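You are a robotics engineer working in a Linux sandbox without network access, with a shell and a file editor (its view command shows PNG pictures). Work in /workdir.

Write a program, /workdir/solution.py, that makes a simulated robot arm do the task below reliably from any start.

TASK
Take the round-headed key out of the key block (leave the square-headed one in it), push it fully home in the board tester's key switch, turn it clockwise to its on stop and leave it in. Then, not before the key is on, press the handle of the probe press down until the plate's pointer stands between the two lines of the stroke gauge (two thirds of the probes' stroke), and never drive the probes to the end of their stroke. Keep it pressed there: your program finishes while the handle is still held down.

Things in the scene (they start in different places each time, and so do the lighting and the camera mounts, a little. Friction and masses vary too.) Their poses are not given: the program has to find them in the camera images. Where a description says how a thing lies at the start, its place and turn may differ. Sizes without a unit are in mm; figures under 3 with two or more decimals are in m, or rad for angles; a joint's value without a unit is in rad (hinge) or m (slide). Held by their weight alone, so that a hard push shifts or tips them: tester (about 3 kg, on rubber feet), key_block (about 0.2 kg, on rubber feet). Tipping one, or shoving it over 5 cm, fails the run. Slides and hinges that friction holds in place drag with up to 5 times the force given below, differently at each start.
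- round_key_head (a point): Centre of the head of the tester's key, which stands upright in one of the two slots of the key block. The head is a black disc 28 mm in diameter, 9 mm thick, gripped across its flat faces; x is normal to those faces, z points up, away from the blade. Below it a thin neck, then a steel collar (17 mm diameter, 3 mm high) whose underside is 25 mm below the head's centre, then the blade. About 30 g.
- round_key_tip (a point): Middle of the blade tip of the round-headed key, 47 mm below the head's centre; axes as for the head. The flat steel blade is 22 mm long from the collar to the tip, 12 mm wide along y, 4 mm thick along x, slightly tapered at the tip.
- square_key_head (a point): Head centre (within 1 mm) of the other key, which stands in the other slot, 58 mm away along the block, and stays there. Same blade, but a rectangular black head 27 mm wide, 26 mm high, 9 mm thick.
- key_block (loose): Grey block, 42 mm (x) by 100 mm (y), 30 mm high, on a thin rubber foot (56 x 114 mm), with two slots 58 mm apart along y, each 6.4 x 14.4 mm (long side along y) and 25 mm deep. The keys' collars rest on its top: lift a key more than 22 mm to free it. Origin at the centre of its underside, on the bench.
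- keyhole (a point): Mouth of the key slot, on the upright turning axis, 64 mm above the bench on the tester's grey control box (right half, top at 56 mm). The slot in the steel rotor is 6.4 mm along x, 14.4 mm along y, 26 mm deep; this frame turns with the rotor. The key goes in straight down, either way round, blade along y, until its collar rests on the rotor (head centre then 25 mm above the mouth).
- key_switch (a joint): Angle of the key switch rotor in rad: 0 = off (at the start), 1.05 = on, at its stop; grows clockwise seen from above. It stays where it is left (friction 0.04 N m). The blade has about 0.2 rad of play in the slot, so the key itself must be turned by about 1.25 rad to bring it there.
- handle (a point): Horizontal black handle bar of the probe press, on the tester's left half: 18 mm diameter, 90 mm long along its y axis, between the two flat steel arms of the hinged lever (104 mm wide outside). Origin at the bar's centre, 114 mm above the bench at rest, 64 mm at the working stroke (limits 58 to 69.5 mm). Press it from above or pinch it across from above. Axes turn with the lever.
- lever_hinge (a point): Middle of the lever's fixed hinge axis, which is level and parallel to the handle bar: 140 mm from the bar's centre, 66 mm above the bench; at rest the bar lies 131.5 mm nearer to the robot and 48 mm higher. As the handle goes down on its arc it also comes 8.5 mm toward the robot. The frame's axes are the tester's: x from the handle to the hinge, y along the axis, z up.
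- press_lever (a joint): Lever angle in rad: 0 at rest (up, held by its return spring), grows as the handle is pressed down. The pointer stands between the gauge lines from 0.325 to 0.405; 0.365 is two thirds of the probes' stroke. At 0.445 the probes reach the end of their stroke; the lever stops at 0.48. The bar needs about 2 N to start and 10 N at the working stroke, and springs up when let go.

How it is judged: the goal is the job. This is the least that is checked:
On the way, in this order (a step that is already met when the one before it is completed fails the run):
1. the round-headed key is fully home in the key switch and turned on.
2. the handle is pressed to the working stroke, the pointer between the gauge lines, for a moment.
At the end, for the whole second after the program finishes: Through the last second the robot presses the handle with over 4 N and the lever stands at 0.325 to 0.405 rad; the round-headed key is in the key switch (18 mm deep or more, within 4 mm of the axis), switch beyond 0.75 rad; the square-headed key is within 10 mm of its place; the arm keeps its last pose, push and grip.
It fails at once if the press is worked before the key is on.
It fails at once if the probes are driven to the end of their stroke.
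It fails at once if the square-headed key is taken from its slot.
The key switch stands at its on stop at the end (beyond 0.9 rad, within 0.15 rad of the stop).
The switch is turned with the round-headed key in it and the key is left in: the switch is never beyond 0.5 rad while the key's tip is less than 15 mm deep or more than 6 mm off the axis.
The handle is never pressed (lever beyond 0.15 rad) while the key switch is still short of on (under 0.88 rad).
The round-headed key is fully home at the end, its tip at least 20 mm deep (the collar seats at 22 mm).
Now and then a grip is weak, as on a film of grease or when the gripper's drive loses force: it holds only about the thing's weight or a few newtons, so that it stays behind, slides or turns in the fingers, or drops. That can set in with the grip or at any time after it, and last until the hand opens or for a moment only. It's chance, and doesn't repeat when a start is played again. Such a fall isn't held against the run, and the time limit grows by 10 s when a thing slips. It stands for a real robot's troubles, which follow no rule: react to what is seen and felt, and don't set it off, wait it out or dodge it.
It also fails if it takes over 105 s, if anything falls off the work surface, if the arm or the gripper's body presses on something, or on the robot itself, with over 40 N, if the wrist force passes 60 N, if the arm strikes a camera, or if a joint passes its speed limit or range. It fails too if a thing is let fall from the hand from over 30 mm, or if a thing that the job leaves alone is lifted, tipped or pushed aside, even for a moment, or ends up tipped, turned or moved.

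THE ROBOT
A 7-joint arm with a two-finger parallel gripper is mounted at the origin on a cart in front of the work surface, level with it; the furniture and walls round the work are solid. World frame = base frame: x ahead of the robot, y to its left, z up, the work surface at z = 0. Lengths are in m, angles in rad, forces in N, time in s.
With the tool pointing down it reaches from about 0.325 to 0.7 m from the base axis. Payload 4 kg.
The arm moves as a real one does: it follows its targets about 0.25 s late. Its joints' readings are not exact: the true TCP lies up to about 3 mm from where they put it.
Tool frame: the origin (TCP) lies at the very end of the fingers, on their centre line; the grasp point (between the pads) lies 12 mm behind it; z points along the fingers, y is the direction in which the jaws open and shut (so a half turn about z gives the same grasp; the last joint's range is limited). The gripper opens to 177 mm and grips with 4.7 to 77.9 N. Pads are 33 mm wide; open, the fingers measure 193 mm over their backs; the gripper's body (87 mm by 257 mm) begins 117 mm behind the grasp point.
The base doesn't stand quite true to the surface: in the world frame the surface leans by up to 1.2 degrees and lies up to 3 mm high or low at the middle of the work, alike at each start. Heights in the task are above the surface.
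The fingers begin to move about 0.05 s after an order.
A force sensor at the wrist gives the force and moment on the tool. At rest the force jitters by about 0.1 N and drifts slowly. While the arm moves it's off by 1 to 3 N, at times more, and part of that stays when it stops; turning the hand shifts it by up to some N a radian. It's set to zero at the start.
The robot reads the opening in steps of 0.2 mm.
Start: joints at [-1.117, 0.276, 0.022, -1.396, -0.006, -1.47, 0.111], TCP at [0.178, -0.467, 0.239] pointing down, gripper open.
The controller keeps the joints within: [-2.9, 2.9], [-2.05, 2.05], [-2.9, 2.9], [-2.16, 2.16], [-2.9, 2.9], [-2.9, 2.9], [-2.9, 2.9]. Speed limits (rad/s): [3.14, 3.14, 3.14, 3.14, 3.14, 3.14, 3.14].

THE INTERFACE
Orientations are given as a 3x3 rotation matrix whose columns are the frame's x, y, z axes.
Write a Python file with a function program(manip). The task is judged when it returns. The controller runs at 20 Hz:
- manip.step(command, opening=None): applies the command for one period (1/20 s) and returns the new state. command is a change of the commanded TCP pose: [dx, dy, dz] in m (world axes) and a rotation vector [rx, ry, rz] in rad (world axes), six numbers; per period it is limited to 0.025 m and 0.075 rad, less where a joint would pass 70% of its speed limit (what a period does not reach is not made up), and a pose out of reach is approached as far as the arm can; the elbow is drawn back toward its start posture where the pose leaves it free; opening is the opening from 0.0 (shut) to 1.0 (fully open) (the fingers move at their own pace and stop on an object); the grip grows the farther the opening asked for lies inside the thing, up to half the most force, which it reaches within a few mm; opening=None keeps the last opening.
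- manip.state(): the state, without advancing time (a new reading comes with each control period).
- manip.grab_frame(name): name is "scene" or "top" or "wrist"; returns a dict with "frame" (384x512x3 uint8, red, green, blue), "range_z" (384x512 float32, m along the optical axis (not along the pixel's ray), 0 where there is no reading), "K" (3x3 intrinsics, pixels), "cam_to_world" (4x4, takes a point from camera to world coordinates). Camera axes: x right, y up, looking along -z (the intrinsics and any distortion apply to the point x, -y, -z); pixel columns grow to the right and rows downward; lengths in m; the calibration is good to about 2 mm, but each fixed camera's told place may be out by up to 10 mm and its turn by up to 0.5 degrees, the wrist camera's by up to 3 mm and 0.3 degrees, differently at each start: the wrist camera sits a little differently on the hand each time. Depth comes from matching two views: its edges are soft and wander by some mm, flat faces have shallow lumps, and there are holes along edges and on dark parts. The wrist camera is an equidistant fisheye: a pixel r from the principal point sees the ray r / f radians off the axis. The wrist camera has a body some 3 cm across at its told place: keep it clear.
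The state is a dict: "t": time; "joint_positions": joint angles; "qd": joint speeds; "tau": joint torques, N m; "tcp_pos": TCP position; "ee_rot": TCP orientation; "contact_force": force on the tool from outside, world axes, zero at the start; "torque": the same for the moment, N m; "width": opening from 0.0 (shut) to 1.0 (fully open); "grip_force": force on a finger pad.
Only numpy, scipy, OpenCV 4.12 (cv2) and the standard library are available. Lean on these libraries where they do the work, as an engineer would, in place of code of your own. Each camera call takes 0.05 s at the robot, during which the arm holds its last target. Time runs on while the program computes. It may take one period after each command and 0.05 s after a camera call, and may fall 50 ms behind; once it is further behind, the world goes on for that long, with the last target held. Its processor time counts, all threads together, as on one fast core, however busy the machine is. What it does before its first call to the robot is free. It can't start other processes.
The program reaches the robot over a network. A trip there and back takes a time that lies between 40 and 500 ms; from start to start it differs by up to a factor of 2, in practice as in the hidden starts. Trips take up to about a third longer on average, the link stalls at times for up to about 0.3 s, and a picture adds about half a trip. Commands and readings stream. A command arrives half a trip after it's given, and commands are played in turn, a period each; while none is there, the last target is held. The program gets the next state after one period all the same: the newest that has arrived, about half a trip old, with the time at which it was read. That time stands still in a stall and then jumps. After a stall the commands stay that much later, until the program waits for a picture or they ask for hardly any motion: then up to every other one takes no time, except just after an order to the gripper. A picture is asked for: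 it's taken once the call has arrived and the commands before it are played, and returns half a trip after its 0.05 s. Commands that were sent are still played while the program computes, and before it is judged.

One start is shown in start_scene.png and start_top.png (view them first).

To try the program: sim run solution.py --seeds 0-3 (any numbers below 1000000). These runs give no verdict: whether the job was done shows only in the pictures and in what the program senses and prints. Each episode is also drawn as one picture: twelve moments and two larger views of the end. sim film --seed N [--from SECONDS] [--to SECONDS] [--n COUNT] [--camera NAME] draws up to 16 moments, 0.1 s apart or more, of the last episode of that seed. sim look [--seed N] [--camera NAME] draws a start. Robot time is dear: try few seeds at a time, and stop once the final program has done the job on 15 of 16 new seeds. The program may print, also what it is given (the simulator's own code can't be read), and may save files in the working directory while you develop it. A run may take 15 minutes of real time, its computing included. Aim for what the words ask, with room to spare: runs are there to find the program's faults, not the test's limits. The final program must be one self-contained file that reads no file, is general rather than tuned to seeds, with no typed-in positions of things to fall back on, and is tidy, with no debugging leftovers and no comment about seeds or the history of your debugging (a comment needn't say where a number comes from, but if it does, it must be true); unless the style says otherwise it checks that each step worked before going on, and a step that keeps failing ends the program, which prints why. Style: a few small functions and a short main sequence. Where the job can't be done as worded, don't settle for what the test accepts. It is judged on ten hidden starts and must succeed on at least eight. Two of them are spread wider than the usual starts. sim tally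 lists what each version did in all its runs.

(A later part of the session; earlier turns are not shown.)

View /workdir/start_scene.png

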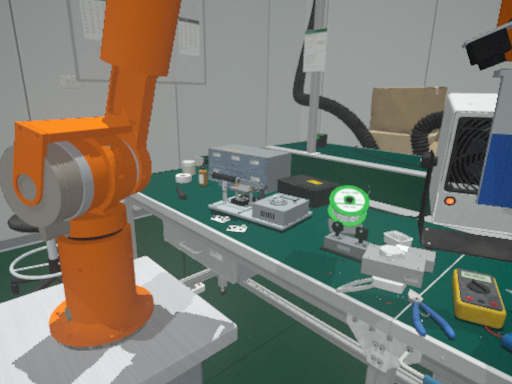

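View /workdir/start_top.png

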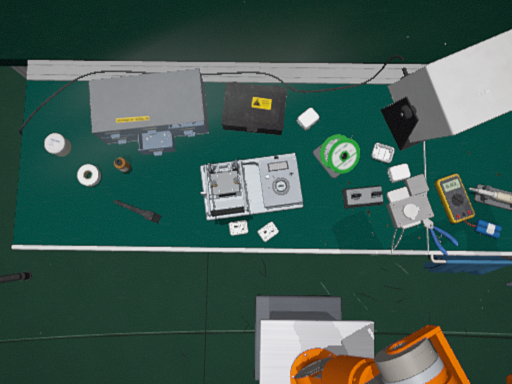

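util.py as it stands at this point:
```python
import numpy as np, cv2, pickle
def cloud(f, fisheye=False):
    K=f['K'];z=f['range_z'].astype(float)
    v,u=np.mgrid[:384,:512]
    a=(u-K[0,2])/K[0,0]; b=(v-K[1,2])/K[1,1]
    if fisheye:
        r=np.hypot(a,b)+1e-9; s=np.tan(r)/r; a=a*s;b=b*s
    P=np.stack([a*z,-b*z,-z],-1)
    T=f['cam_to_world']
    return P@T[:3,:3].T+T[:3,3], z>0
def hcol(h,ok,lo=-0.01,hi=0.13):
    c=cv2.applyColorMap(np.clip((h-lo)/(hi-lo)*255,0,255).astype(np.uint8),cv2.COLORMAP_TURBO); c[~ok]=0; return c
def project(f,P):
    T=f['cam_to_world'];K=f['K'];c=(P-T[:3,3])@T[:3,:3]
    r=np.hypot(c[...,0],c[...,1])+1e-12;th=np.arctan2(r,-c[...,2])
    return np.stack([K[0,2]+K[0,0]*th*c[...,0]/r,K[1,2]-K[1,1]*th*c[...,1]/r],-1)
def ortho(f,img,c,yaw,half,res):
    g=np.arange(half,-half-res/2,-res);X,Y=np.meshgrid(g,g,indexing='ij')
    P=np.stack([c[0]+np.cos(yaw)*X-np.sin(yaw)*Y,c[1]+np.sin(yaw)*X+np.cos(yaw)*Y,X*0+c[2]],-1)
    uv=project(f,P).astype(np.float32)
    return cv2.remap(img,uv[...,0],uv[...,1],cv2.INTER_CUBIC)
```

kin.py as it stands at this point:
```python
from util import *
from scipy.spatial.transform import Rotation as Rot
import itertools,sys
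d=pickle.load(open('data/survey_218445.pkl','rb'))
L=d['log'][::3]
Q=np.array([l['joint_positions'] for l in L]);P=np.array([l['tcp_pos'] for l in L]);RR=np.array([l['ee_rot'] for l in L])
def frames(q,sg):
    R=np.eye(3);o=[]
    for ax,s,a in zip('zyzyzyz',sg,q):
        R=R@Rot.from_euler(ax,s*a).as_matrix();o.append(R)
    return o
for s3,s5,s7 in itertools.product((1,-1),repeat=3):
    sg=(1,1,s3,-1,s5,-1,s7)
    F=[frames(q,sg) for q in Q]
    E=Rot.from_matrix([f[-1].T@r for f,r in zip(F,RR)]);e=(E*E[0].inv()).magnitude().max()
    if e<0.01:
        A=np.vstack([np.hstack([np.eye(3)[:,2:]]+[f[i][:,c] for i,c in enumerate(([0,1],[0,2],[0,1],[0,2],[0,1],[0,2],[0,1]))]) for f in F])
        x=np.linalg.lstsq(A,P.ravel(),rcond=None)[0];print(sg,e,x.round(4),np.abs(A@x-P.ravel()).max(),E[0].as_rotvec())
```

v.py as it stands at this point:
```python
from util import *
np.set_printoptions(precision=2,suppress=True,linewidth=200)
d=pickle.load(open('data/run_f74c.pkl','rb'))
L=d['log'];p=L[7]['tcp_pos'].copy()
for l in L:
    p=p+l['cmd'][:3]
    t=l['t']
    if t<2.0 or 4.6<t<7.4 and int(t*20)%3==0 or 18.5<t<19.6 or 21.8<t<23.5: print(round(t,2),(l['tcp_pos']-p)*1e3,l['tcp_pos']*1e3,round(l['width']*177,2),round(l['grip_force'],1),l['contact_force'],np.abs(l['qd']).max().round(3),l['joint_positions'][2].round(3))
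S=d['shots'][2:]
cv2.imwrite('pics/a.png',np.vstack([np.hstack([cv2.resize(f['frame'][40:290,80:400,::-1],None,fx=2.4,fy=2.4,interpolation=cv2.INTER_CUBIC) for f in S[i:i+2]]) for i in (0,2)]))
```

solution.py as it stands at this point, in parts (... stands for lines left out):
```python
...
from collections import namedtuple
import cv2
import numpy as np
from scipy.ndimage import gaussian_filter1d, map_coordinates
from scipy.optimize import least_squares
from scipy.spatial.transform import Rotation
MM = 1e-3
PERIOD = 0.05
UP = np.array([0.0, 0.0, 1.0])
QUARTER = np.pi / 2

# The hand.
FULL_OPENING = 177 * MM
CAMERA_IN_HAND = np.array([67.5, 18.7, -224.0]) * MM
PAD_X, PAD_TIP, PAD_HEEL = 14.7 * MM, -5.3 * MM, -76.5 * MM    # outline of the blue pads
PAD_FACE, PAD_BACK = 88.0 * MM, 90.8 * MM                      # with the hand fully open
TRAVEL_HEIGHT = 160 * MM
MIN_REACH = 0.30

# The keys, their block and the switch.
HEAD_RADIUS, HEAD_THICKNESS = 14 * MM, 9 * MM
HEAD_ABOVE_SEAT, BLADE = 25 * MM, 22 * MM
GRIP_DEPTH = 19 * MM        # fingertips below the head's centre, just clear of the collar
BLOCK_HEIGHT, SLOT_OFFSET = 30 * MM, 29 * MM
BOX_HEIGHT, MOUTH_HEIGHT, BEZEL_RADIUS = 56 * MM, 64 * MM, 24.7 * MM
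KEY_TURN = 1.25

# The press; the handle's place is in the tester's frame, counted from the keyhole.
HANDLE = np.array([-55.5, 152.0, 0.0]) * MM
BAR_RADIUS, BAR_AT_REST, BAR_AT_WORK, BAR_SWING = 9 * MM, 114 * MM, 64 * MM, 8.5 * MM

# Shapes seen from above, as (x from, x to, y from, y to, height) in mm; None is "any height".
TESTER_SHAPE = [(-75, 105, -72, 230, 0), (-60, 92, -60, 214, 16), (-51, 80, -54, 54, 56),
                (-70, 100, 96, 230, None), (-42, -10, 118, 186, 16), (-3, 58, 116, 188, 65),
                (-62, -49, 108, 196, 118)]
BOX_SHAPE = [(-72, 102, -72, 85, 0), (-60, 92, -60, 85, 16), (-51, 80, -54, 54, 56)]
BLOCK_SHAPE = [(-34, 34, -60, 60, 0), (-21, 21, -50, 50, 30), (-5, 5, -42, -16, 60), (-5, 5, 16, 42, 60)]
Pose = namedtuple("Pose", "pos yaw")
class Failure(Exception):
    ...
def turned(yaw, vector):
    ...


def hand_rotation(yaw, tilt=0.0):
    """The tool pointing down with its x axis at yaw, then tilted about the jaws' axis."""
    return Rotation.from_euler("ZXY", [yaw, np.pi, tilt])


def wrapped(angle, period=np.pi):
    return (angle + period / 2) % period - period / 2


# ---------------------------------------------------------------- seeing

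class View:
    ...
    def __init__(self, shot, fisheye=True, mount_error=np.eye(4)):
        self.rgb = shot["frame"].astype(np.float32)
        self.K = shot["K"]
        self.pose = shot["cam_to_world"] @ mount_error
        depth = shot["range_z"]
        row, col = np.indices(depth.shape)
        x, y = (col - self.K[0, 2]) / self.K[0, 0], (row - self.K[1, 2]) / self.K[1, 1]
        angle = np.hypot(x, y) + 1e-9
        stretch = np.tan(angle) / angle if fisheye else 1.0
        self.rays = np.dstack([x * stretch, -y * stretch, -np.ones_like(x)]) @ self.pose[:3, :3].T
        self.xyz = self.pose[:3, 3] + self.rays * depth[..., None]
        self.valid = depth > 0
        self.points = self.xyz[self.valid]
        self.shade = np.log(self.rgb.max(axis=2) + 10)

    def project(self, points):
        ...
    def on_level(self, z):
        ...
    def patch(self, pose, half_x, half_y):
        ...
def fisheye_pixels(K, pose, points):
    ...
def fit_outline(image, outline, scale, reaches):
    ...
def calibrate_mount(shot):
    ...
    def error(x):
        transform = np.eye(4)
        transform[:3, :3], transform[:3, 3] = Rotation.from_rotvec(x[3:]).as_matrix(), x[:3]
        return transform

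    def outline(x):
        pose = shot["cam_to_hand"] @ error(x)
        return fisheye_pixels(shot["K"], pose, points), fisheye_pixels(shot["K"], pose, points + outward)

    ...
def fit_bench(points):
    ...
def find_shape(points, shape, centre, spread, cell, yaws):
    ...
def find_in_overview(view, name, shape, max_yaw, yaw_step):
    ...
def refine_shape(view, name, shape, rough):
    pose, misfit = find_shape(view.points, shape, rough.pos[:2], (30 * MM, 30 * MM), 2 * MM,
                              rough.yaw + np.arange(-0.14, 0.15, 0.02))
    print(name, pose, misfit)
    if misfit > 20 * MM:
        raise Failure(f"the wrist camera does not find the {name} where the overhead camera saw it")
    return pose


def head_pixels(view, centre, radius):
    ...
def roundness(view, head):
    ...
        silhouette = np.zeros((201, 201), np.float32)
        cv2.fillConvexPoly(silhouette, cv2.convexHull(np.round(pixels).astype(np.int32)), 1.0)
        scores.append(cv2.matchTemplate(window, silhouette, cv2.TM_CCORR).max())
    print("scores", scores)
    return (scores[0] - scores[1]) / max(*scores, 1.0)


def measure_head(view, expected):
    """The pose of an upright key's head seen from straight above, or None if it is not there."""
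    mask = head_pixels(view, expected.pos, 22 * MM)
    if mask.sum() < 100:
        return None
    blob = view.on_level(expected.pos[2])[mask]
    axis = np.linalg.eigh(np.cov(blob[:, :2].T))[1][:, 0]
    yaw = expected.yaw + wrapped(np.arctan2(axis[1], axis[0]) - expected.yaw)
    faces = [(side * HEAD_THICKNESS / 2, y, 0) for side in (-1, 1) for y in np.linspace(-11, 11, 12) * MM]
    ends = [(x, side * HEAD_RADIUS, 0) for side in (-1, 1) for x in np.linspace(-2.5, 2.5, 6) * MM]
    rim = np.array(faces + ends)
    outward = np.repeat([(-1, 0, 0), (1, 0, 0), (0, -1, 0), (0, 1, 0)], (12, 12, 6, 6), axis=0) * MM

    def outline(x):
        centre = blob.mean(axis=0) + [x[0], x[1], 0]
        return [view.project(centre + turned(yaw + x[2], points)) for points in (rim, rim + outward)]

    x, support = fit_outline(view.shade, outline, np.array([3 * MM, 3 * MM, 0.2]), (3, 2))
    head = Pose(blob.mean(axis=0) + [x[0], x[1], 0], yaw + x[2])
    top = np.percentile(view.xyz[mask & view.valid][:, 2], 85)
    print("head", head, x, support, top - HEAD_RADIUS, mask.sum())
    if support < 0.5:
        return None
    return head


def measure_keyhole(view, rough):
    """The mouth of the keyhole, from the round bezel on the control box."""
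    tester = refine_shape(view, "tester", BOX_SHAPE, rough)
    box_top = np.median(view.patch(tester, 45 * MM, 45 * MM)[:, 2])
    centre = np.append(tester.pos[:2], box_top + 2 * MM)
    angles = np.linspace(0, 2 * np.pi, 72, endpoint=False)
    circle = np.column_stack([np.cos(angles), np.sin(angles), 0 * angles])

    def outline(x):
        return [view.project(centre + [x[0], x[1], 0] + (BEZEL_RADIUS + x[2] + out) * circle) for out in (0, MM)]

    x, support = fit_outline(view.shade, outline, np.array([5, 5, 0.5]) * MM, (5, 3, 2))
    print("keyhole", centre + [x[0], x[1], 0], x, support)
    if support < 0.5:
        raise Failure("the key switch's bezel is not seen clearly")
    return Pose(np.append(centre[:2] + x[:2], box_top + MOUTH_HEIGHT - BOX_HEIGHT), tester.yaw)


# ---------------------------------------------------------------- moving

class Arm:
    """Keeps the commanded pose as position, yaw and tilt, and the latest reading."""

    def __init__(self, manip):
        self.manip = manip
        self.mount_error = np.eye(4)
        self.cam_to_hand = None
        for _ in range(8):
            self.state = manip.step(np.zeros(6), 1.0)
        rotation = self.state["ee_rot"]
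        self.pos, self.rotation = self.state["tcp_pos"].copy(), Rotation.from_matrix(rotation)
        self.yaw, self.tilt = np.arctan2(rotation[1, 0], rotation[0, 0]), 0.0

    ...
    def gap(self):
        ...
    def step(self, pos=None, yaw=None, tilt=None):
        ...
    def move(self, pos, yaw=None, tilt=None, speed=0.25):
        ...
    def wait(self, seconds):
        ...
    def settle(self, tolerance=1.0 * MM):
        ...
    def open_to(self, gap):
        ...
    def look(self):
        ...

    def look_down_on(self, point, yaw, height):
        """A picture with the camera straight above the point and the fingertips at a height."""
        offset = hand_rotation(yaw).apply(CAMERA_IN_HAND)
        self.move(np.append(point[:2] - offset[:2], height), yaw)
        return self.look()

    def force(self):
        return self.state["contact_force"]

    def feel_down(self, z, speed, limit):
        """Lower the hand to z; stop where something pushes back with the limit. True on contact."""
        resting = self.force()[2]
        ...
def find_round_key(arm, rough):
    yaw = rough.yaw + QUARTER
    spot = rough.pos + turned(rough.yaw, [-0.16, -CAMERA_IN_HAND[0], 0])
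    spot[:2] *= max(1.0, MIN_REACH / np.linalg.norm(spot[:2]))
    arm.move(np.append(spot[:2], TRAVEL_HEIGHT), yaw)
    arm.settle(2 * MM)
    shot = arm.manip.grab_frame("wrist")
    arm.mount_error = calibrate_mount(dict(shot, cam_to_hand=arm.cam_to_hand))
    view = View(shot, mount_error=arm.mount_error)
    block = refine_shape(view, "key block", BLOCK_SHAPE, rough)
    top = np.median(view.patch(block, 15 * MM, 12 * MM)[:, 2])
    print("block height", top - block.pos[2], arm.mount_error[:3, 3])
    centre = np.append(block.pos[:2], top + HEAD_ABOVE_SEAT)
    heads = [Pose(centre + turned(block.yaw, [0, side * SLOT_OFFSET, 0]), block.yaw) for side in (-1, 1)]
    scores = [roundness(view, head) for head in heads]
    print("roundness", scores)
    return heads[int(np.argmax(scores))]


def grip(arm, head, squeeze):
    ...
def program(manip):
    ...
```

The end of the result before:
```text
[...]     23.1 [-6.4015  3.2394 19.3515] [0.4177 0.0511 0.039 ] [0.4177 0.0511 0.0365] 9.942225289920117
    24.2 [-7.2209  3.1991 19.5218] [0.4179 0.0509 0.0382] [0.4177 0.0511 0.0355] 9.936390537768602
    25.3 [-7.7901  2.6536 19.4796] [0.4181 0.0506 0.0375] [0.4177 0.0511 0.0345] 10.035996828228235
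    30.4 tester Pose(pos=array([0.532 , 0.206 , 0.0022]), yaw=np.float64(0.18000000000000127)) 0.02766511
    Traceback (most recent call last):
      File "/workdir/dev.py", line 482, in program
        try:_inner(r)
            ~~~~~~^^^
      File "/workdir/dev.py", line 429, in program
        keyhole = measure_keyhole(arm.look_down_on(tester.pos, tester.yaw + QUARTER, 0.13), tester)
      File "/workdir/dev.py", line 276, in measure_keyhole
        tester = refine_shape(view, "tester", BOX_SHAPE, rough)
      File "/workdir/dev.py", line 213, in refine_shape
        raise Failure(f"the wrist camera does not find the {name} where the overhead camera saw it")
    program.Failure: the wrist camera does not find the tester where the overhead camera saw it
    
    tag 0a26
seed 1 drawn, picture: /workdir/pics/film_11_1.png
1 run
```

```bash
cd /workdir; sed -i 's/find_shape(view.points, shape, rough.pos/find_shape(view.points[view.points[:, 2] < 0.1], shape, rough.pos/' solution.py; cat > v.py <<'E'
from util import *
import solution as S
np.set_printoptions(precision=4,suppress=True,linewidth=200)
d0=pickle.load(open('data/survey_218445.pkl','rb'));H={f['name']:f for f in d0['shots']}
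d=pickle.load(open('data/run_0a26.pkl','rb'))
st=pickle.load(open('data/start0.pkl','rb'));T=np.eye(4);T[:3,:3]=st['state']['ee_rot'];T[:3,3]=st['state']['tcp_pos'];C=np.linalg.inv(T)@st['wrist']['cam_to_world']
m0=S.calibrate_mount(dict(H['b90'],cam_to_hand=C));m1=S.calibrate_mount(dict(d['shots'][2],cam_to_hand=C))
ims=[]
for f,m,r in [(H[n],m0,S.Pose(np.array([.446,.218,0]),-.22)) for n in('k90','k0','h0')]+[(d['shots'][-1],m1,S.Pose(np.array([.532,.224,0]),.16))]:
    v=S.View(f,mount_error=m);k=S.measure_keyhole(v,r);print(k)
    im=ortho(dict(K=f['K'],cam_to_world=v.pose),f['frame'][...,::-1].copy(),k.pos-[0,0,.008],k.yaw,0.095,0.00025)
    for g in range(-80,81,20):
        cv2.line(im,(380+4*g,0),(380+4*g,760),(0,0,255));cv2.line(im,(0,380+4*g),(760,380+4*g),(0,0,255))
    ims.append(im)
cv2.imwrite('pics/a.png',np.vstack([np.hstack(ims[:2]),np.hstack(ims[2:])]))
E
python3 v.py
```

View /workdir/pics/a.png

```text
tester Pose(pos=array([0.436 , 0.216 , 0.0048]), yaw=np.float64(-0.19999999999999998)) 0.012087794
keyhole [0.4378 0.22   0.2685] [ 0.0018  0.004  -0.0033] 0.7361111111111112
Pose(pos=array([0.4378, 0.22  , 0.2745]), yaw=np.float64(-0.19999999999999998))
tester Pose(pos=array([0.436 , 0.218 , 0.0047]), yaw=np.float64(-0.19999999999999998)) 0.011255609
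keyhole [0.4403 0.2162 0.2693] [ 0.0043 -0.0018 -0.0038] 0.75
Pose(pos=array([0.4403, 0.2162, 0.2753]), yaw=np.float64(-0.19999999999999998))
tester Pose(pos=array([0.436 , 0.218 , 0.0051]), yaw=np.float64(-0.19999999999999998)) 0.011827091
keyhole [0.4372 0.2181 0.0634] [0.0012 0.0001 0.0005] 0.9722222222222222
Pose(pos=array([0.4372, 0.2181, 0.0694]), yaw=np.float64(-0.19999999999999998))
tester Pose(pos=array([0.534 , 0.208 , 0.0022]), yaw=np.float64(0.18000000000000002)) 0.011489443
keyhole [0.5338 0.2076 0.2965] [-0.0002 -0.0004  0.0001] 0.3472222222222222
Traceback (most recent call last):
  File "/workdir/v.py", line 10, in <module>
    v=S.View(f,mount_error=m);k=S.measure_keyhole(v,r);print(k)
                                ~~~~~~~~~~~~~~~~~^^^^^
  File "/workdir/solution.py", line 288, in measure_keyhole
    raise Failure("the key switch's bezel is not seen clearly")
solution.Failure: the key switch's bezel is not seen clearly
```

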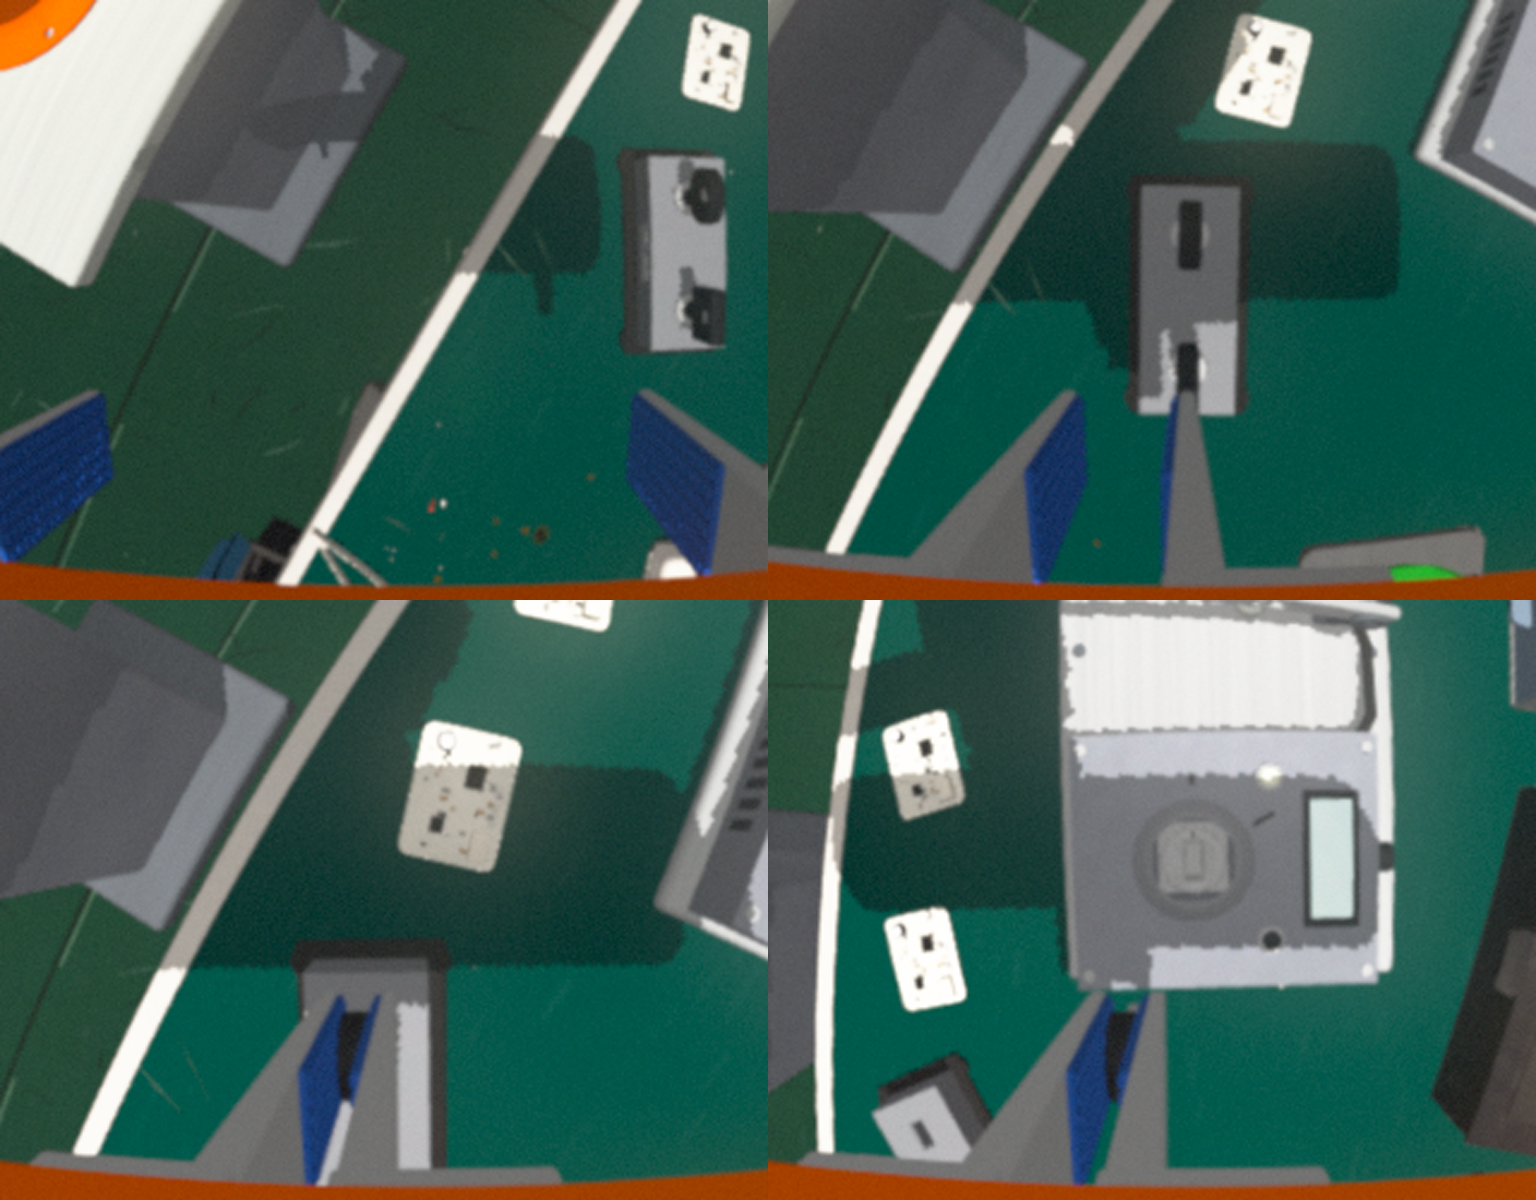

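```bash
cd /workdir; sed -i 's/self.points = self.xyz\[self.valid\]/self.points = self.xyz[depth > HAND_RANGE]/; s/^TRAVEL_HEIGHT/HAND_RANGE = 0.2            # nearer depth readings are of the hand itself\nTRAVEL_HEIGHT/' solution.py; python3 v.py
```

View /workdir/pics/a.png

```text
tester Pose(pos=array([0.436 , 0.216 , 0.0048]), yaw=np.float64(-0.19999999999999998)) 0.012087794
keyhole [0.4367 0.2168 0.063 ] [0.0007 0.0008 0.0004] 0.9861111111111112
Pose(pos=array([0.4367, 0.2168, 0.069 ]), yaw=np.float64(-0.19999999999999998))
tester Pose(pos=array([0.436 , 0.218 , 0.0047]), yaw=np.float64(-0.19999999999999998)) 0.011255609
keyhole [0.4365 0.2168 0.0629] [ 0.0005 -0.0012  0.0003] 1.0
Pose(pos=array([0.4365, 0.2168, 0.0689]), yaw=np.float64(-0.19999999999999998))
tester Pose(pos=array([0.436 , 0.218 , 0.0051]), yaw=np.float64(-0.19999999999999998)) 0.011827091
keyhole [0.4372 0.2181 0.0633] [0.0012 0.0001 0.0005] 0.9722222222222222
Pose(pos=array([0.4372, 0.2181, 0.0693]), yaw=np.float64(-0.19999999999999998))
tester Pose(pos=array([0.534 , 0.208 , 0.0022]), yaw=np.float64(0.18000000000000002)) 0.011489443
keyhole [0.5345 0.2086 0.0609] [0.0005 0.0006 0.0007] 1.0
Pose(pos=array([0.5345, 0.2086, 0.0669]), yaw=np.float64(0.18000000000000002))
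```

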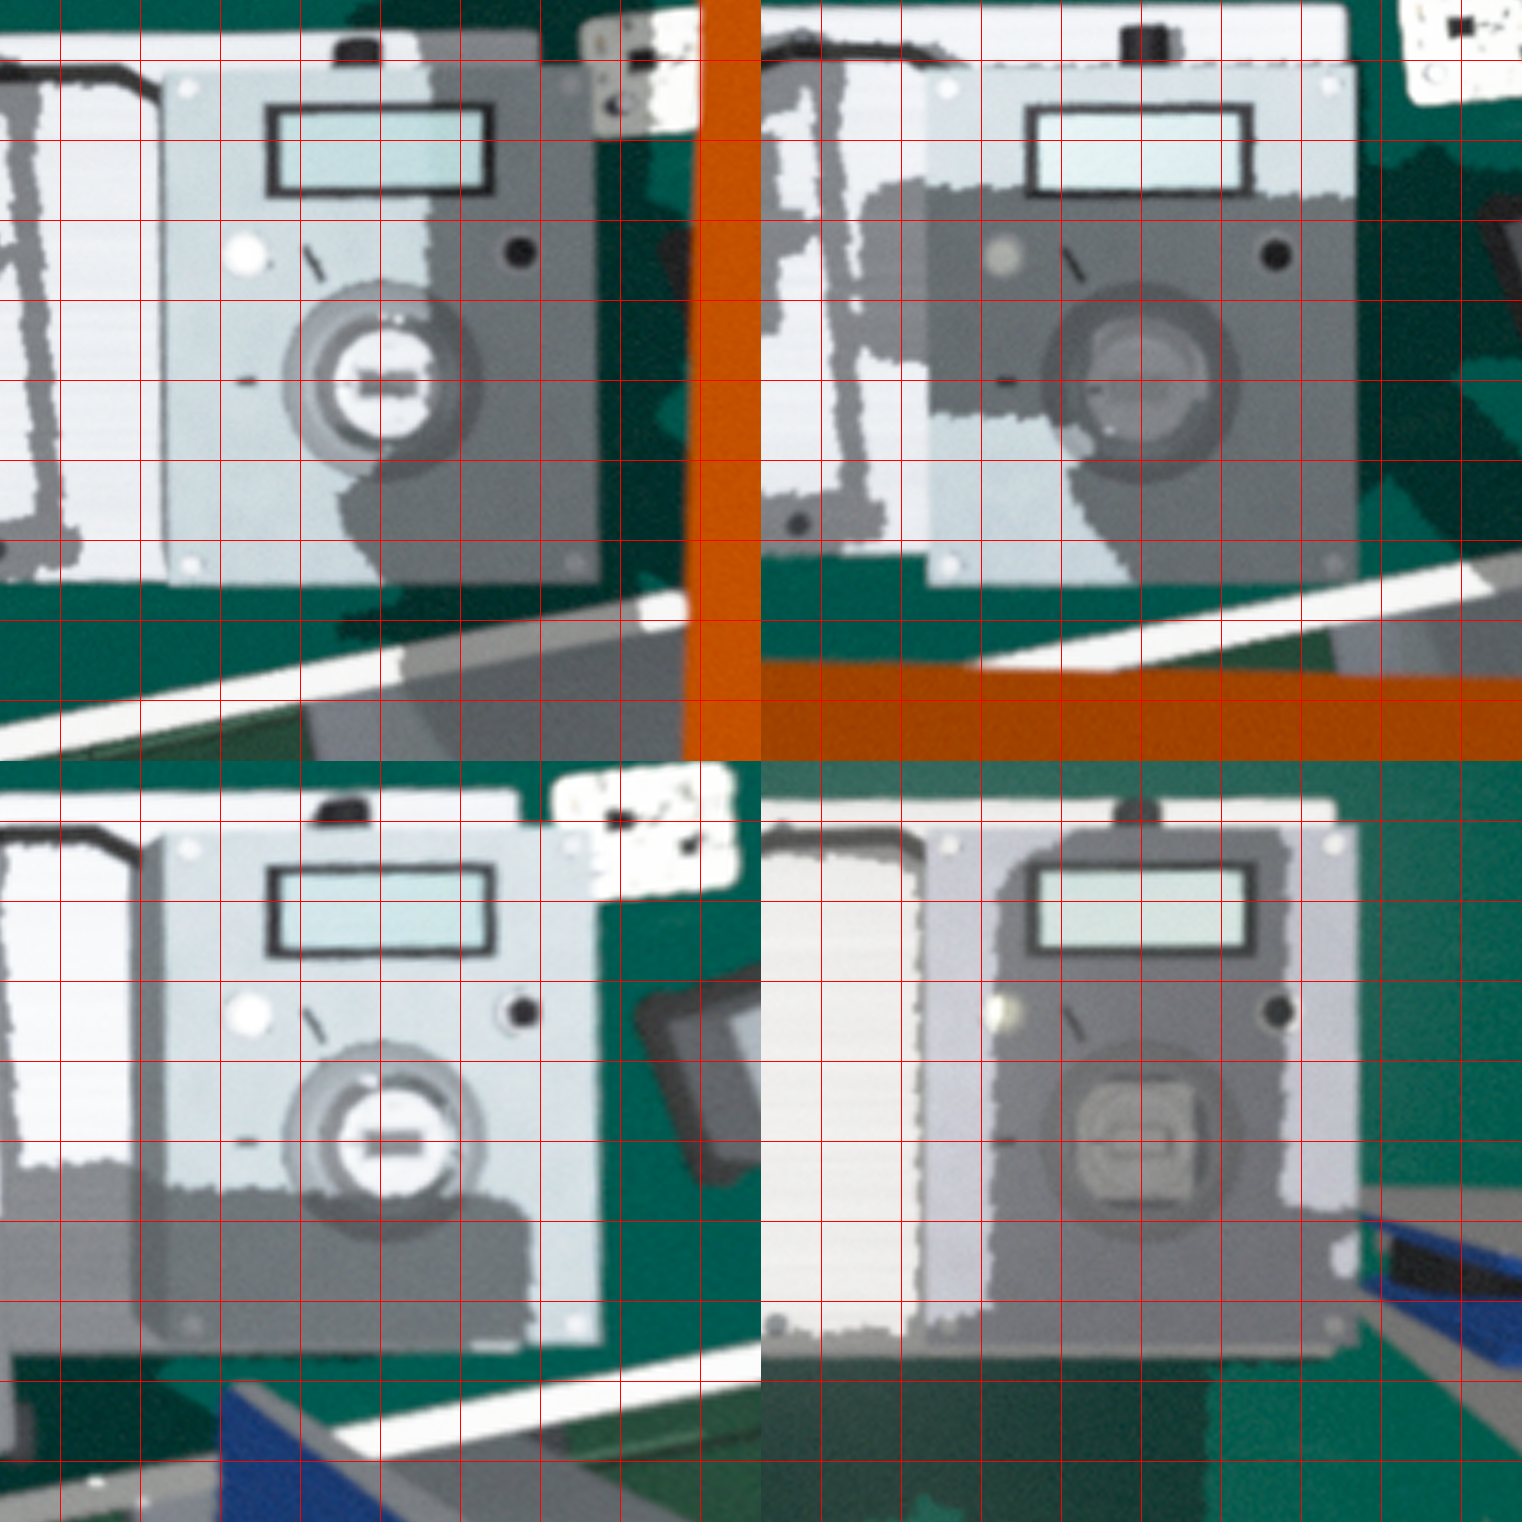

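```bash
cd /workdir; python3 - <<'E'
s=open('solution.py').read()
a=s.index('def measure_keyhole');
s=s[:a]+'''def rectangle_outline(half_x, half_y, count_x, count_y):
    """Points along a level rectangle's sides, short of its corners, and the outward directions."""
    xs, ys = np.linspace(-0.75, 0.75, count_x) * half_x, np.linspace(-0.75, 0.75, count_y) * half_y
    rows = [(side * half_x, y, 0, side, 0, 0) for side in (-1, 1) for y in ys]
    rows += [(x, side * half_y, 0, 0, side, 0) for side in (-1, 1) for x in xs]
    return np.hsplit(np.array(rows), 2)


def fit_dark_shape(view, guess, rim, outward, reaches):
    """Shift and turn a dark shape's level outline onto the picture; None if it is not seen."""
    def placed(x):
        return Pose(guess.pos + [x[0], x[1], 0], guess.yaw + x[2])

    def outline(x):
        pose = placed(x)
        return [view.project(pose.pos + turned(pose.yaw, points)) for points in (rim, rim + outward * MM)]

    x, support = fit_outline(view.shade, outline, np.array([4 * MM, 4 * MM, 0.2]), reaches)
    print("fit", placed(x), x, support)
    return placed(x) if support > 0.5 else None


def measure_head(view, expected):
    """The pose of an upright key's head seen from straight above, or None if it is not there."""
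    mask = head_pixels(view, expected.pos, 22 * MM)
    if mask.sum() < 100:
        return None
    blob = view.on_level(expected.pos[2])[mask]
    axis = np.linalg.eigh(np.cov(blob[:, :2].T))[1][:, 0]
    guess = Pose(blob.mean(axis=0), expected.yaw + wrapped(np.arctan2(axis[1], axis[0]) - expected.yaw))
    height = np.percentile(view.xyz[mask & view.valid][:, 2], 85) - HEAD_RADIUS
    print("head height", height - expected.pos[2], mask.sum())
    head = fit_dark_shape(view, guess, *rectangle_outline(HEAD_THICKNESS / 2, HEAD_RADIUS, 6, 12), (3, 2))
    return head and Pose(np.append(head.pos[:2], height), head.yaw)


def measure_keyhole(view, rough):
    """The mouth of the keyhole, from the switch's bezel and the display's frame on the control box."""
    tester = refine_shape(view, "tester", BOX_SHAPE, rough)
    box_top = np.median(view.patch(tester, 45 * MM, 45 * MM)[:, 2])
    angles = np.linspace(0, 2 * np.pi, 72, endpoint=False)
    circle = np.column_stack([np.cos(angles), np.sin(angles), 0 * angles])
    frame, outward = rectangle_outline(*DISPLAY_HALF_SIZE, 8, 12)
    rim = np.vstack([BEZEL_RADIUS * circle, frame + DISPLAY_CENTRE])
    guess = Pose(np.append(tester.pos[:2], box_top + MM), tester.yaw)
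    print(fit_dark_shape(view, guess, BEZEL_RADIUS * circle, circle, (5, 3, 2)))
    switch = fit_dark_shape(view, guess, rim, np.vstack([circle, outward]), (5, 3, 2))
    if switch is None:
        raise Failure("the key switch is not seen clearly")
    return Pose(np.append(switch.pos[:2], box_top + MOUTH_HEIGHT - BOX_HEIGHT), switch.yaw)


def measure_bar(view, expected):
    """The centre of the handle bar near where it is expected."""
    points = view.patch(expected, 20 * MM, 38 * MM)
    points = points[np.abs(points[:, 2] - expected.pos[2]) < 22 * MM]
    local = turned(-expected.yaw, points - expected.pos)
    local = local[np.abs(local[:, 1]) > 20 * MM]
    if len(local) < 50:
        raise Failure("the press handle is not seen")
    start = np.median(local[:, [0, 2]], axis=0) - [0, BAR_RADIUS]
    fit = least_squares(lambda c: np.linalg.norm(local[:, [0, 2]] - c, axis=1) - BAR_RADIUS,
                        start, loss="cauchy", f_scale=MM, x_scale=MM)
    print("bar", fit.x, len(local), np.median(np.abs(fit.fun)))
    return expected.pos + turned(expected.yaw, [fit.x[0], 0, fit.x[1]])


'''+s[s.index('# ---------------------------------------------------------------- moving'):]
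a=s.index('def measure_head');b=s.index('def rectangle_outline');s=s[:a]+s[b:]
s=s.replace("24.7 * MM\n","25.2 * MM\nDISPLAY_CENTRE, DISPLAY_HALF_SIZE = np.array([57.7, 0.0, 0.0]) * MM, (11.7 * MM, 28.8 * MM)\n")
s=s[:s.index('    def force(self):')]+'''    def tare(self):
        """Take the present force and moment as zero."""
        readings = []
        for _ in range(3):
            self.step()
            readings.append((self.state["contact_force"][2], self.state["torque"][2]))
        self.zero = np.mean(readings, axis=0)

    @property
    def push(self):
        """How hard the hand presses down."""
        return self.state["contact_force"][2] - self.zero[0]

    @property
    def twist(self):
        """How hard the hand twists clockwise."""
        return self.state["torque"][2] - self.zero[1]

    def feel_down(self, z, speed, limit):
        """Lower the hand to z; stop and let up if the push passes the limit. True if it did."""
        for _ in range(int((self.pos[2] - z) / speed / PERIOD) + 24):
            self.step(np.append(self.pos[:2], max(z, self.pos[2] - speed * PERIOD)))
            reached = self.state["tcp_pos"][2]
            if self.push > limit:
                self.step(np.append(self.pos[:2], reached))
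                return True
            if reached < z + 4 * MM and self.pos[2] == z:
                break
        return False

    def rise_to(self, z, speed=0.15):
        self.move(np.append(self.pos[:2], z), speed=speed)


# ---------------------------------------------------------------- the job

def find_round_key(arm, rough):
    """Look at the block at a slant, calibrating the camera on the way; the round head's pose."""
    spot = rough.pos + turned(rough.yaw, [-0.16, -CAMERA_IN_HAND[0], 0])
    spot[:2] *= max(1.0, MIN_REACH / np.linalg.norm(spot[:2]))
    arm.move(np.append(spot[:2], TRAVEL_HEIGHT), rough.yaw + QUARTER)
    arm.settle(3 * MM)
    shot = arm.manip.grab_frame("wrist")
    arm.mount_error = calibrate_mount(shot)
    view = View(shot, mount_error=arm.mount_error)
    block = refine_shape(view, "key block", BLOCK_SHAPE, rough)
    top = np.median(view.patch(block, 15 * MM, 12 * MM)[:, 2])
    print("block height", top - block.pos[2], arm.mount_error[:3, 3])
    centre = np.append(block.pos[:2], top + HEAD_ABOVE_SEAT)
    heads = [Pose(centre + turned(block.yaw, [0, side * SLOT_OFFSET, 0]), block.yaw) for side in (-1, 1)]
    scores = [roundness(view, head) for head in heads]
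    print("roundness", scores)
    return heads[int(np.argmax(scores))]


def holds_head(arm):
    return abs(arm.gap - HEAD_THICKNESS) < 1.5 * MM


def look_at_head(arm, expected):
    arm.open_to(APPROACH_GAP)
    view = arm.look_down_on(expected.pos, expected.yaw + QUARTER, expected.pos[2] + 55 * MM)
    return measure_head(view, expected)


def grip_head(arm, head, squeeze):
    """Close the pads on the head's faces, with the fingertips just above the collar."""
    arm.move(np.append(head.pos[:2], arm.pos[2]), head.yaw + QUARTER)
    arm.move(head.pos + 20 * MM * UP)
    arm.settle(3 * MM)
    arm.move(head.pos - GRIP_DEPTH * UP, speed=0.06)
    arm.settle()
    arm.open_to(HEAD_THICKNESS - squeeze)
    arm.wait(0.8)
    print("grip", arm.gap, arm.state["grip_force"])
    return holds_head(arm)


def take_key(arm, expected):
    """Draw the key out of its slot, again if it stays behind."""
    for _ in range(4):
        head = look_at_head(arm, expected)
        if head is None:
            raise Failure("the round-headed key is not in its slot")
        if grip_head(arm, Pose(np.append(head.pos[:2], expected.pos[2]), head.yaw), LIGHT_SQUEEZE):
            arm.rise_to(arm.pos[2] + BLADE + 5 * MM, speed=0.05)
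        else:
            arm.open_to(APPROACH_GAP)
        arm.rise_to(CARRY_HEIGHT)
        arm.settle(5 * MM)
        if holds_head(arm):
            return
        print("the key stayed behind")
    raise Failure("the key does not come out of the block")


def insert_key(arm, keyhole):
    """Push the held key home. The grip is light, so a key that has slid down is pushed back up in it."""
    seated = keyhole.pos[2] + HEAD_ABOVE_SEAT - GRIP_DEPTH
    for offset in SEARCH_OFFSETS:
        arm.move(np.append((keyhole.pos + turned(keyhole.yaw, offset))[:2], arm.pos[2]), keyhole.yaw + QUARTER)
        arm.settle(0.7 * MM)
        arm.tare()
        blocked = (arm.feel_down(seated + BLADE + 3 * MM, 0.025, 24)
                   or arm.feel_down(seated + 3 * MM, 0.008, 24))
        if not blocked and arm.feel_down(seated - 7 * MM, 0.005, 7):
            print("seated", arm.pos[2] - seated)
            return
        print("blocked", arm.pos[2] - seated)
        arm.rise_to(seated + BLADE + 5 * MM, speed=0.05)
        if not holds_head(arm):
            raise Failure("the key fell")
    raise Failure("the key does not go into the switch")


def turn_to_stop(arm, keyhole):
    """Turn the gripped key clockwise until the stop is felt, then let go of it."""
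    arm.open_to(0.0)
    arm.wait(0.5)
    arm.tare()
    off = keyhole.yaw + QUARTER
    while arm.twist < STOP_TORQUE and off - arm.yaw < KEY_TURN + 0.3:
        arm.step(yaw=arm.yaw - (0.7 if off - arm.yaw < KEY_TURN - 0.15 else 0.12) * PERIOD)
    print("turned", off - arm.yaw, arm.twist)
    arm.wait(0.3)
    arm.open_to(APPROACH_GAP)
    arm.wait(0.4)
    arm.rise_to(TRAVEL_HEIGHT)


def switch_on(arm, keyhole):
    """Turn the key on, and see that it stands home and at the stop; else grip it anew."""
    home = Pose(keyhole.pos + HEAD_ABOVE_SEAT * UP, keyhole.yaw - KEY_TURN)
    for _ in range(4):
        turn_to_stop(arm, keyhole)
        head = look_at_head(arm, home)
        if head is None:
            raise Failure("the key is no longer in the switch")
        print("key", keyhole.yaw - head.yaw, head.pos - home.pos)
        if keyhole.yaw - head.yaw > KEY_TURN - 0.08 and head.pos[2] < home.pos[2] + 2 * MM:
            return
        grip_head(arm, Pose(home.pos, head.yaw), LIGHT_SQUEEZE)
        arm.tare()
        arm.feel_down(arm.pos[2] - 7 * MM, 0.005, 7)
    raise Failure("the key switch does not reach its on stop")


def press_handle(arm, keyhole):
    """Push the bar down its arc with the shut fingertips, and trim the stroke by sight."""
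    bench = keyhole.pos - MOUTH_HEIGHT * UP
    rest = bench + turned(keyhole.yaw, HANDLE) + BAR_AT_REST * UP
    arm.open_to(0.0)
    arm.rise_to(TRAVEL_HEIGHT)
    rest = measure_bar(arm.look_down_on(rest, keyhole.yaw, TRAVEL_HEIGHT), Pose(rest, keyhole.yaw))
    work = rest + turned(keyhole.yaw, [-BAR_SWING, 0, BAR_AT_WORK - BAR_AT_REST])
    arm.move(np.append(rest[:2], TRAVEL_HEIGHT))
    arm.move(rest + (BAR_RADIUS + 5 * MM) * UP)
    arm.settle()
    arm.tare()
    arm.move(work + (BAR_RADIUS + 2 * MM) * UP, speed=0.025)
    arm.wait(0.5)
    bar = measure_bar(arm.look(), Pose(work, keyhole.yaw))
    print("bar off", bar - work, arm.push, arm.state["tcp_pos"] - bar, bar[2] - bench[2])
    arm.move(arm.pos + (work[2] - bar[2]) * UP, speed=0.01)
    arm.wait(0.5)
    bar = measure_bar(arm.look(), Pose(work, keyhole.yaw))
    print("bar off", bar - work, arm.push, arm.state["tcp_pos"] - bar, bar[2] - bench[2])


def program(manip):
    try:
        manip.step([0, 0, 2 * MM, 0, 0, 0], 1.0)    # brings the arm onto its commanded pose
        overview = View(manip.grab_frame("top"), fisheye=False)
        tester = find_in_overview(overview, "tester", TESTER_SHAPE, 1.2, 0.08)
        block = find_in_overview(overview, "key block", BLOCK_SHAPE, QUARTER, 0.1)
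        arm = Arm(manip)
        take_key(arm, find_round_key(arm, block))
        keyhole = measure_keyhole(arm.look_down_on(tester.pos, tester.yaw + QUARTER, CARRY_HEIGHT), tester)
        insert_key(arm, keyhole)
        switch_on(arm, keyhole)
        press_handle(arm, keyhole)
    except Failure as failure:
        print("Stopped:", failure)
'''
s=s.replace('''CAMERA_IN_HAND = np.array([67.5, 18.7, -224.0]) * MM
''','''CAMERA_IN_HAND = np.array([67.54, 18.69, -223.89]) * MM        # the wrist camera as it is told
CAMERA_AXES = Rotation.from_matrix([[-0.00036, 0.97978, 0.2001], [1, 0.00034, 0.00016], [0.00008, 0.2001, -0.97978]])
''')
s=s.replace('''        pose = shot["cam_to_hand"] @ error(x)
''','''        pose = rigid(CAMERA_AXES, CAMERA_IN_HAND) @ error(x)
''').replace('''        transform = np.eye(4)
        transform[:3, :3], transform[:3, 3] = Rotation.from_rotvec(x[3:]).as_matrix(), x[:3]
        return transform
''','''        return rigid(Rotation.from_rotvec(x[3:]), x[:3])
''').replace('''def wrapped(''','''def rigid(rotation, shift):
    return np.vstack([np.column_stack([rotation.as_matrix(), shift]), [0, 0, 0, 1]])


def wrapped(''')
s=s.replace("        self.cam_to_hand = None\n","        self.zero = np.zeros(2)\n").replace("range(8):\n            self.state","range(12):\n            self.state")
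s=s.replace("TRAVEL_HEIGHT = 160 * MM","TRAVEL_HEIGHT, CARRY_HEIGHT = 155 * MM, 130 * MM")
s=s.replace("KEY_TURN = 1.25\n","""KEY_TURN, STOP_TORQUE = 1.25, 0.4
APPROACH_GAP = 28 * MM
LIGHT_SQUEEZE = 0.23 * MM   # about 7 N: the head slides in the pads at about 15 N
SEARCH_OFFSETS = np.array([(0, 0, 0), (0, 2, 0), (0, -2, 0), (2, 0, 0), (-2, 0, 0)]) * MM
""")
open('solution.py','w').write(s)
E
cat solution.py wrap.py > dev.py; sim run dev.py --seeds 1-2
```

```text
seed 1: ran (50.84 s, 0.5 s of it while the program computed)
  peaks (forces smoothed over 0.04 s; joint_speed as a share of its limit): {'wrist_N': 14.86, 'joint_speed': 0.29}
  printed:
    0.0 tester Pose(pos=array([ 0.532 ,  0.224 , -0.0017]), yaw=np.float64(0.16000000000000125)) 0.008756115
    0.0 key block Pose(pos=array([ 0.428 ,  0.04  , -0.0009]), yaw=np.float64(0.5292036732051053)) 0.006151762
    5.3 key block Pose(pos=array([0.432 , 0.028 , 0.0028]), yaw=np.float64(0.5692036732051053)) 0.013885219
    5.3 block height 0.030477510475844384 [ 0.0032  0.0005 -0.0001]
    5.3 scores [np.float32(5308.9062), np.float32(5299.25)]
    5.3 scores [np.float32(4790.6875), np.float32(4302.5)]
    5.3 roundness [np.float32(0.0018188775), np.float32(0.10190343)]
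    7.6 head height -0.000417604937386927 294
    7.6 fit Pose(pos=array([0.4179, 0.051 , 0.0583]), yaw=np.float64(0.559193934387793)) [-0.0003  0.0001  0.0279] 1.0
    12.4 grip 0.008836031567080044 7.425292467232794
    16.1 tester Pose(pos=array([0.534 , 0.208 , 0.0021]), yaw=np.float64(0.18000000000000127)) 0.011506243
    16.1 fit Pose(pos=array([0.5346, 0.2085, 0.0599]), yaw=np.float64(0.17962734182147022)) [ 0.0006  0.0005 -0.0004] 0.9166666666666666
    16.1 Pose(pos=array([0.5346, 0.2085, 0.0599]), yaw=np.float64(0.17962734182147022))
    16.1 fit Pose(pos=array([0.5346, 0.2085, 0.0599]), yaw=np.float64(0.18323421808958773)) [0.0006 0.0005 0.0032] 0.9375
    24.7 seated -0.0014643320195104892
    30.6 turned 1.5519999999999992 0.3582846417363394
    33.7 head height -0.0014601263507095091 340
    33.7 fit Pose(pos=array([0.5344, 0.21  , 0.0919]), yaw=np.float64(-0.9876732597352104)) [0.0016 0.     0.0277] 0.9722222222222222
    33.7 key 1.170907477824798 [-0.0002  0.0015 -0.0015]
    36.5 bar [-0.0003 -0.0015] 779 0.0005203514779981624
    44.6 settle [-0.0026 -0.001   0.0004] 0.005778300359596384
    44.6 bar [-0.0003  0.0028] 951 0.0004934445381051603
    44.6 bar off [-0.0003 -0.      0.0028] 9.507333826032614 [-0.0023 -0.001   0.0086] 0.06527687955729027
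    48.7 settle [-0.0027 -0.0011  0.0004] 0.006192412066473581
    48.7 bar [-0.0002  0.    ] 944 0.00048573755636156703
    48.7 bar off [-0.0002 -0.      0.    ] 10.069426786449068 [-0.0025 -0.0011  0.0086] 0.06251987976345737
    tag 0a26
seed 2: ran (49.65 s, 0.42 s of it while the program computed)
  peaks (forces smoothed over 0.04 s; joint_speed as a share of its limit): {'wrist_N': 14.55, 'joint_speed': 0.27}
  printed:
    0.0 tester Pose(pos=array([0.492 , 0.188 , 0.0069]), yaw=np.float64(-0.15999999999999903)) 0.0089729335
    0.0 key block Pose(pos=array([0.5   , 0.    , 0.0074]), yaw=np.float64(-0.4707963267948956)) 0.007234891
    4.3 key block Pose(pos=array([ 0.49  , -0.002 ,  0.0021]), yaw=np.float64(-0.39079632679489557)) 0.013929665
    4.3 block height 0.030889494192110147 [0.0002 0.0011 0.0009]
    4.3 scores [np.float32(3726.1875), np.float32(3000.25)]
    4.3 scores [np.float32(4894.2812), np.float32(4694.5)]
    4.3 roundness [np.float32(0.19482045), np.float32(0.040819325)]
    6.8 head height -3.6565108368434573e-05 285
    6.8 fit Pose(pos=array([ 0.4795, -0.0288,  0.058 ]), yaw=np.float64(-0.3577651368301967)) [ 0.0002  0.0011 -0.0266] 0.9722222222222222
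    11.5 grip 0.008836031567080044 7.378457460872596
    15.2 tester Pose(pos=array([0.474 , 0.184 , 0.0017]), yaw=np.float64(-0.15999999999999903)) 0.011696995
    15.2 fit Pose(pos=array([0.4748, 0.1841, 0.0593]), yaw=np.float64(-0.1595460527776992)) [0.0008 0.0001 0.0005] 0.9583333333333334
    15.2 Pose(pos=array([0.4748, 0.1841, 0.0593]), yaw=np.float64(-0.1595460527776992))
    15.2 fit Pose(pos=array([0.475 , 0.1841, 0.0593]), yaw=np.float64(-0.1603131888331053)) [ 0.001   0.0001 -0.0003] 0.9821428571428571
    23.9 seated -0.001403392916806634
    29.8 turned 1.5519999999999996 0.34539225585920047
    32.8 head height -0.0012454346976465969 228
    32.8 fit Pose(pos=array([0.4754, 0.1856, 0.0913]), yaw=np.float64(-1.3798844008548863)) [-0.      0.0002  0.0083] 0.9444444444444444
    32.8 key 1.219571212021781 [ 0.0005  0.0016 -0.0012]
    35.6 bar [-0.0005 -0.0014] 757 0.0005702827147897119
    43.4 settle [-0.003  -0.0001  0.0003] 0.006425522702692691
    43.4 bar [-0.0007  0.0023] 817 0.0004950216012275296
    43.4 bar off [-0.0006  0.0001  0.0023] 9.30782163033405 [-0.0023 -0.0002  0.009 ] 0.06482718215734112
    47.6 settle [-0.0031 -0.0001  0.0003] 0.0063204487889207675
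    47.6 bar [-0.0004  0.    ] 854 0.0005168053103499996
    47.6 bar off [-0.0004  0.0001  0.    ] 9.668659836345551 [-0.0027 -0.0001  0.009 ] 0.06260567194245512
    tag 815f
seed 1 drawn, picture: /workdir/pics/film_13_1.png
seed 2 drawn, picture: /workdir/pics/film_13_2.png
2 run
```

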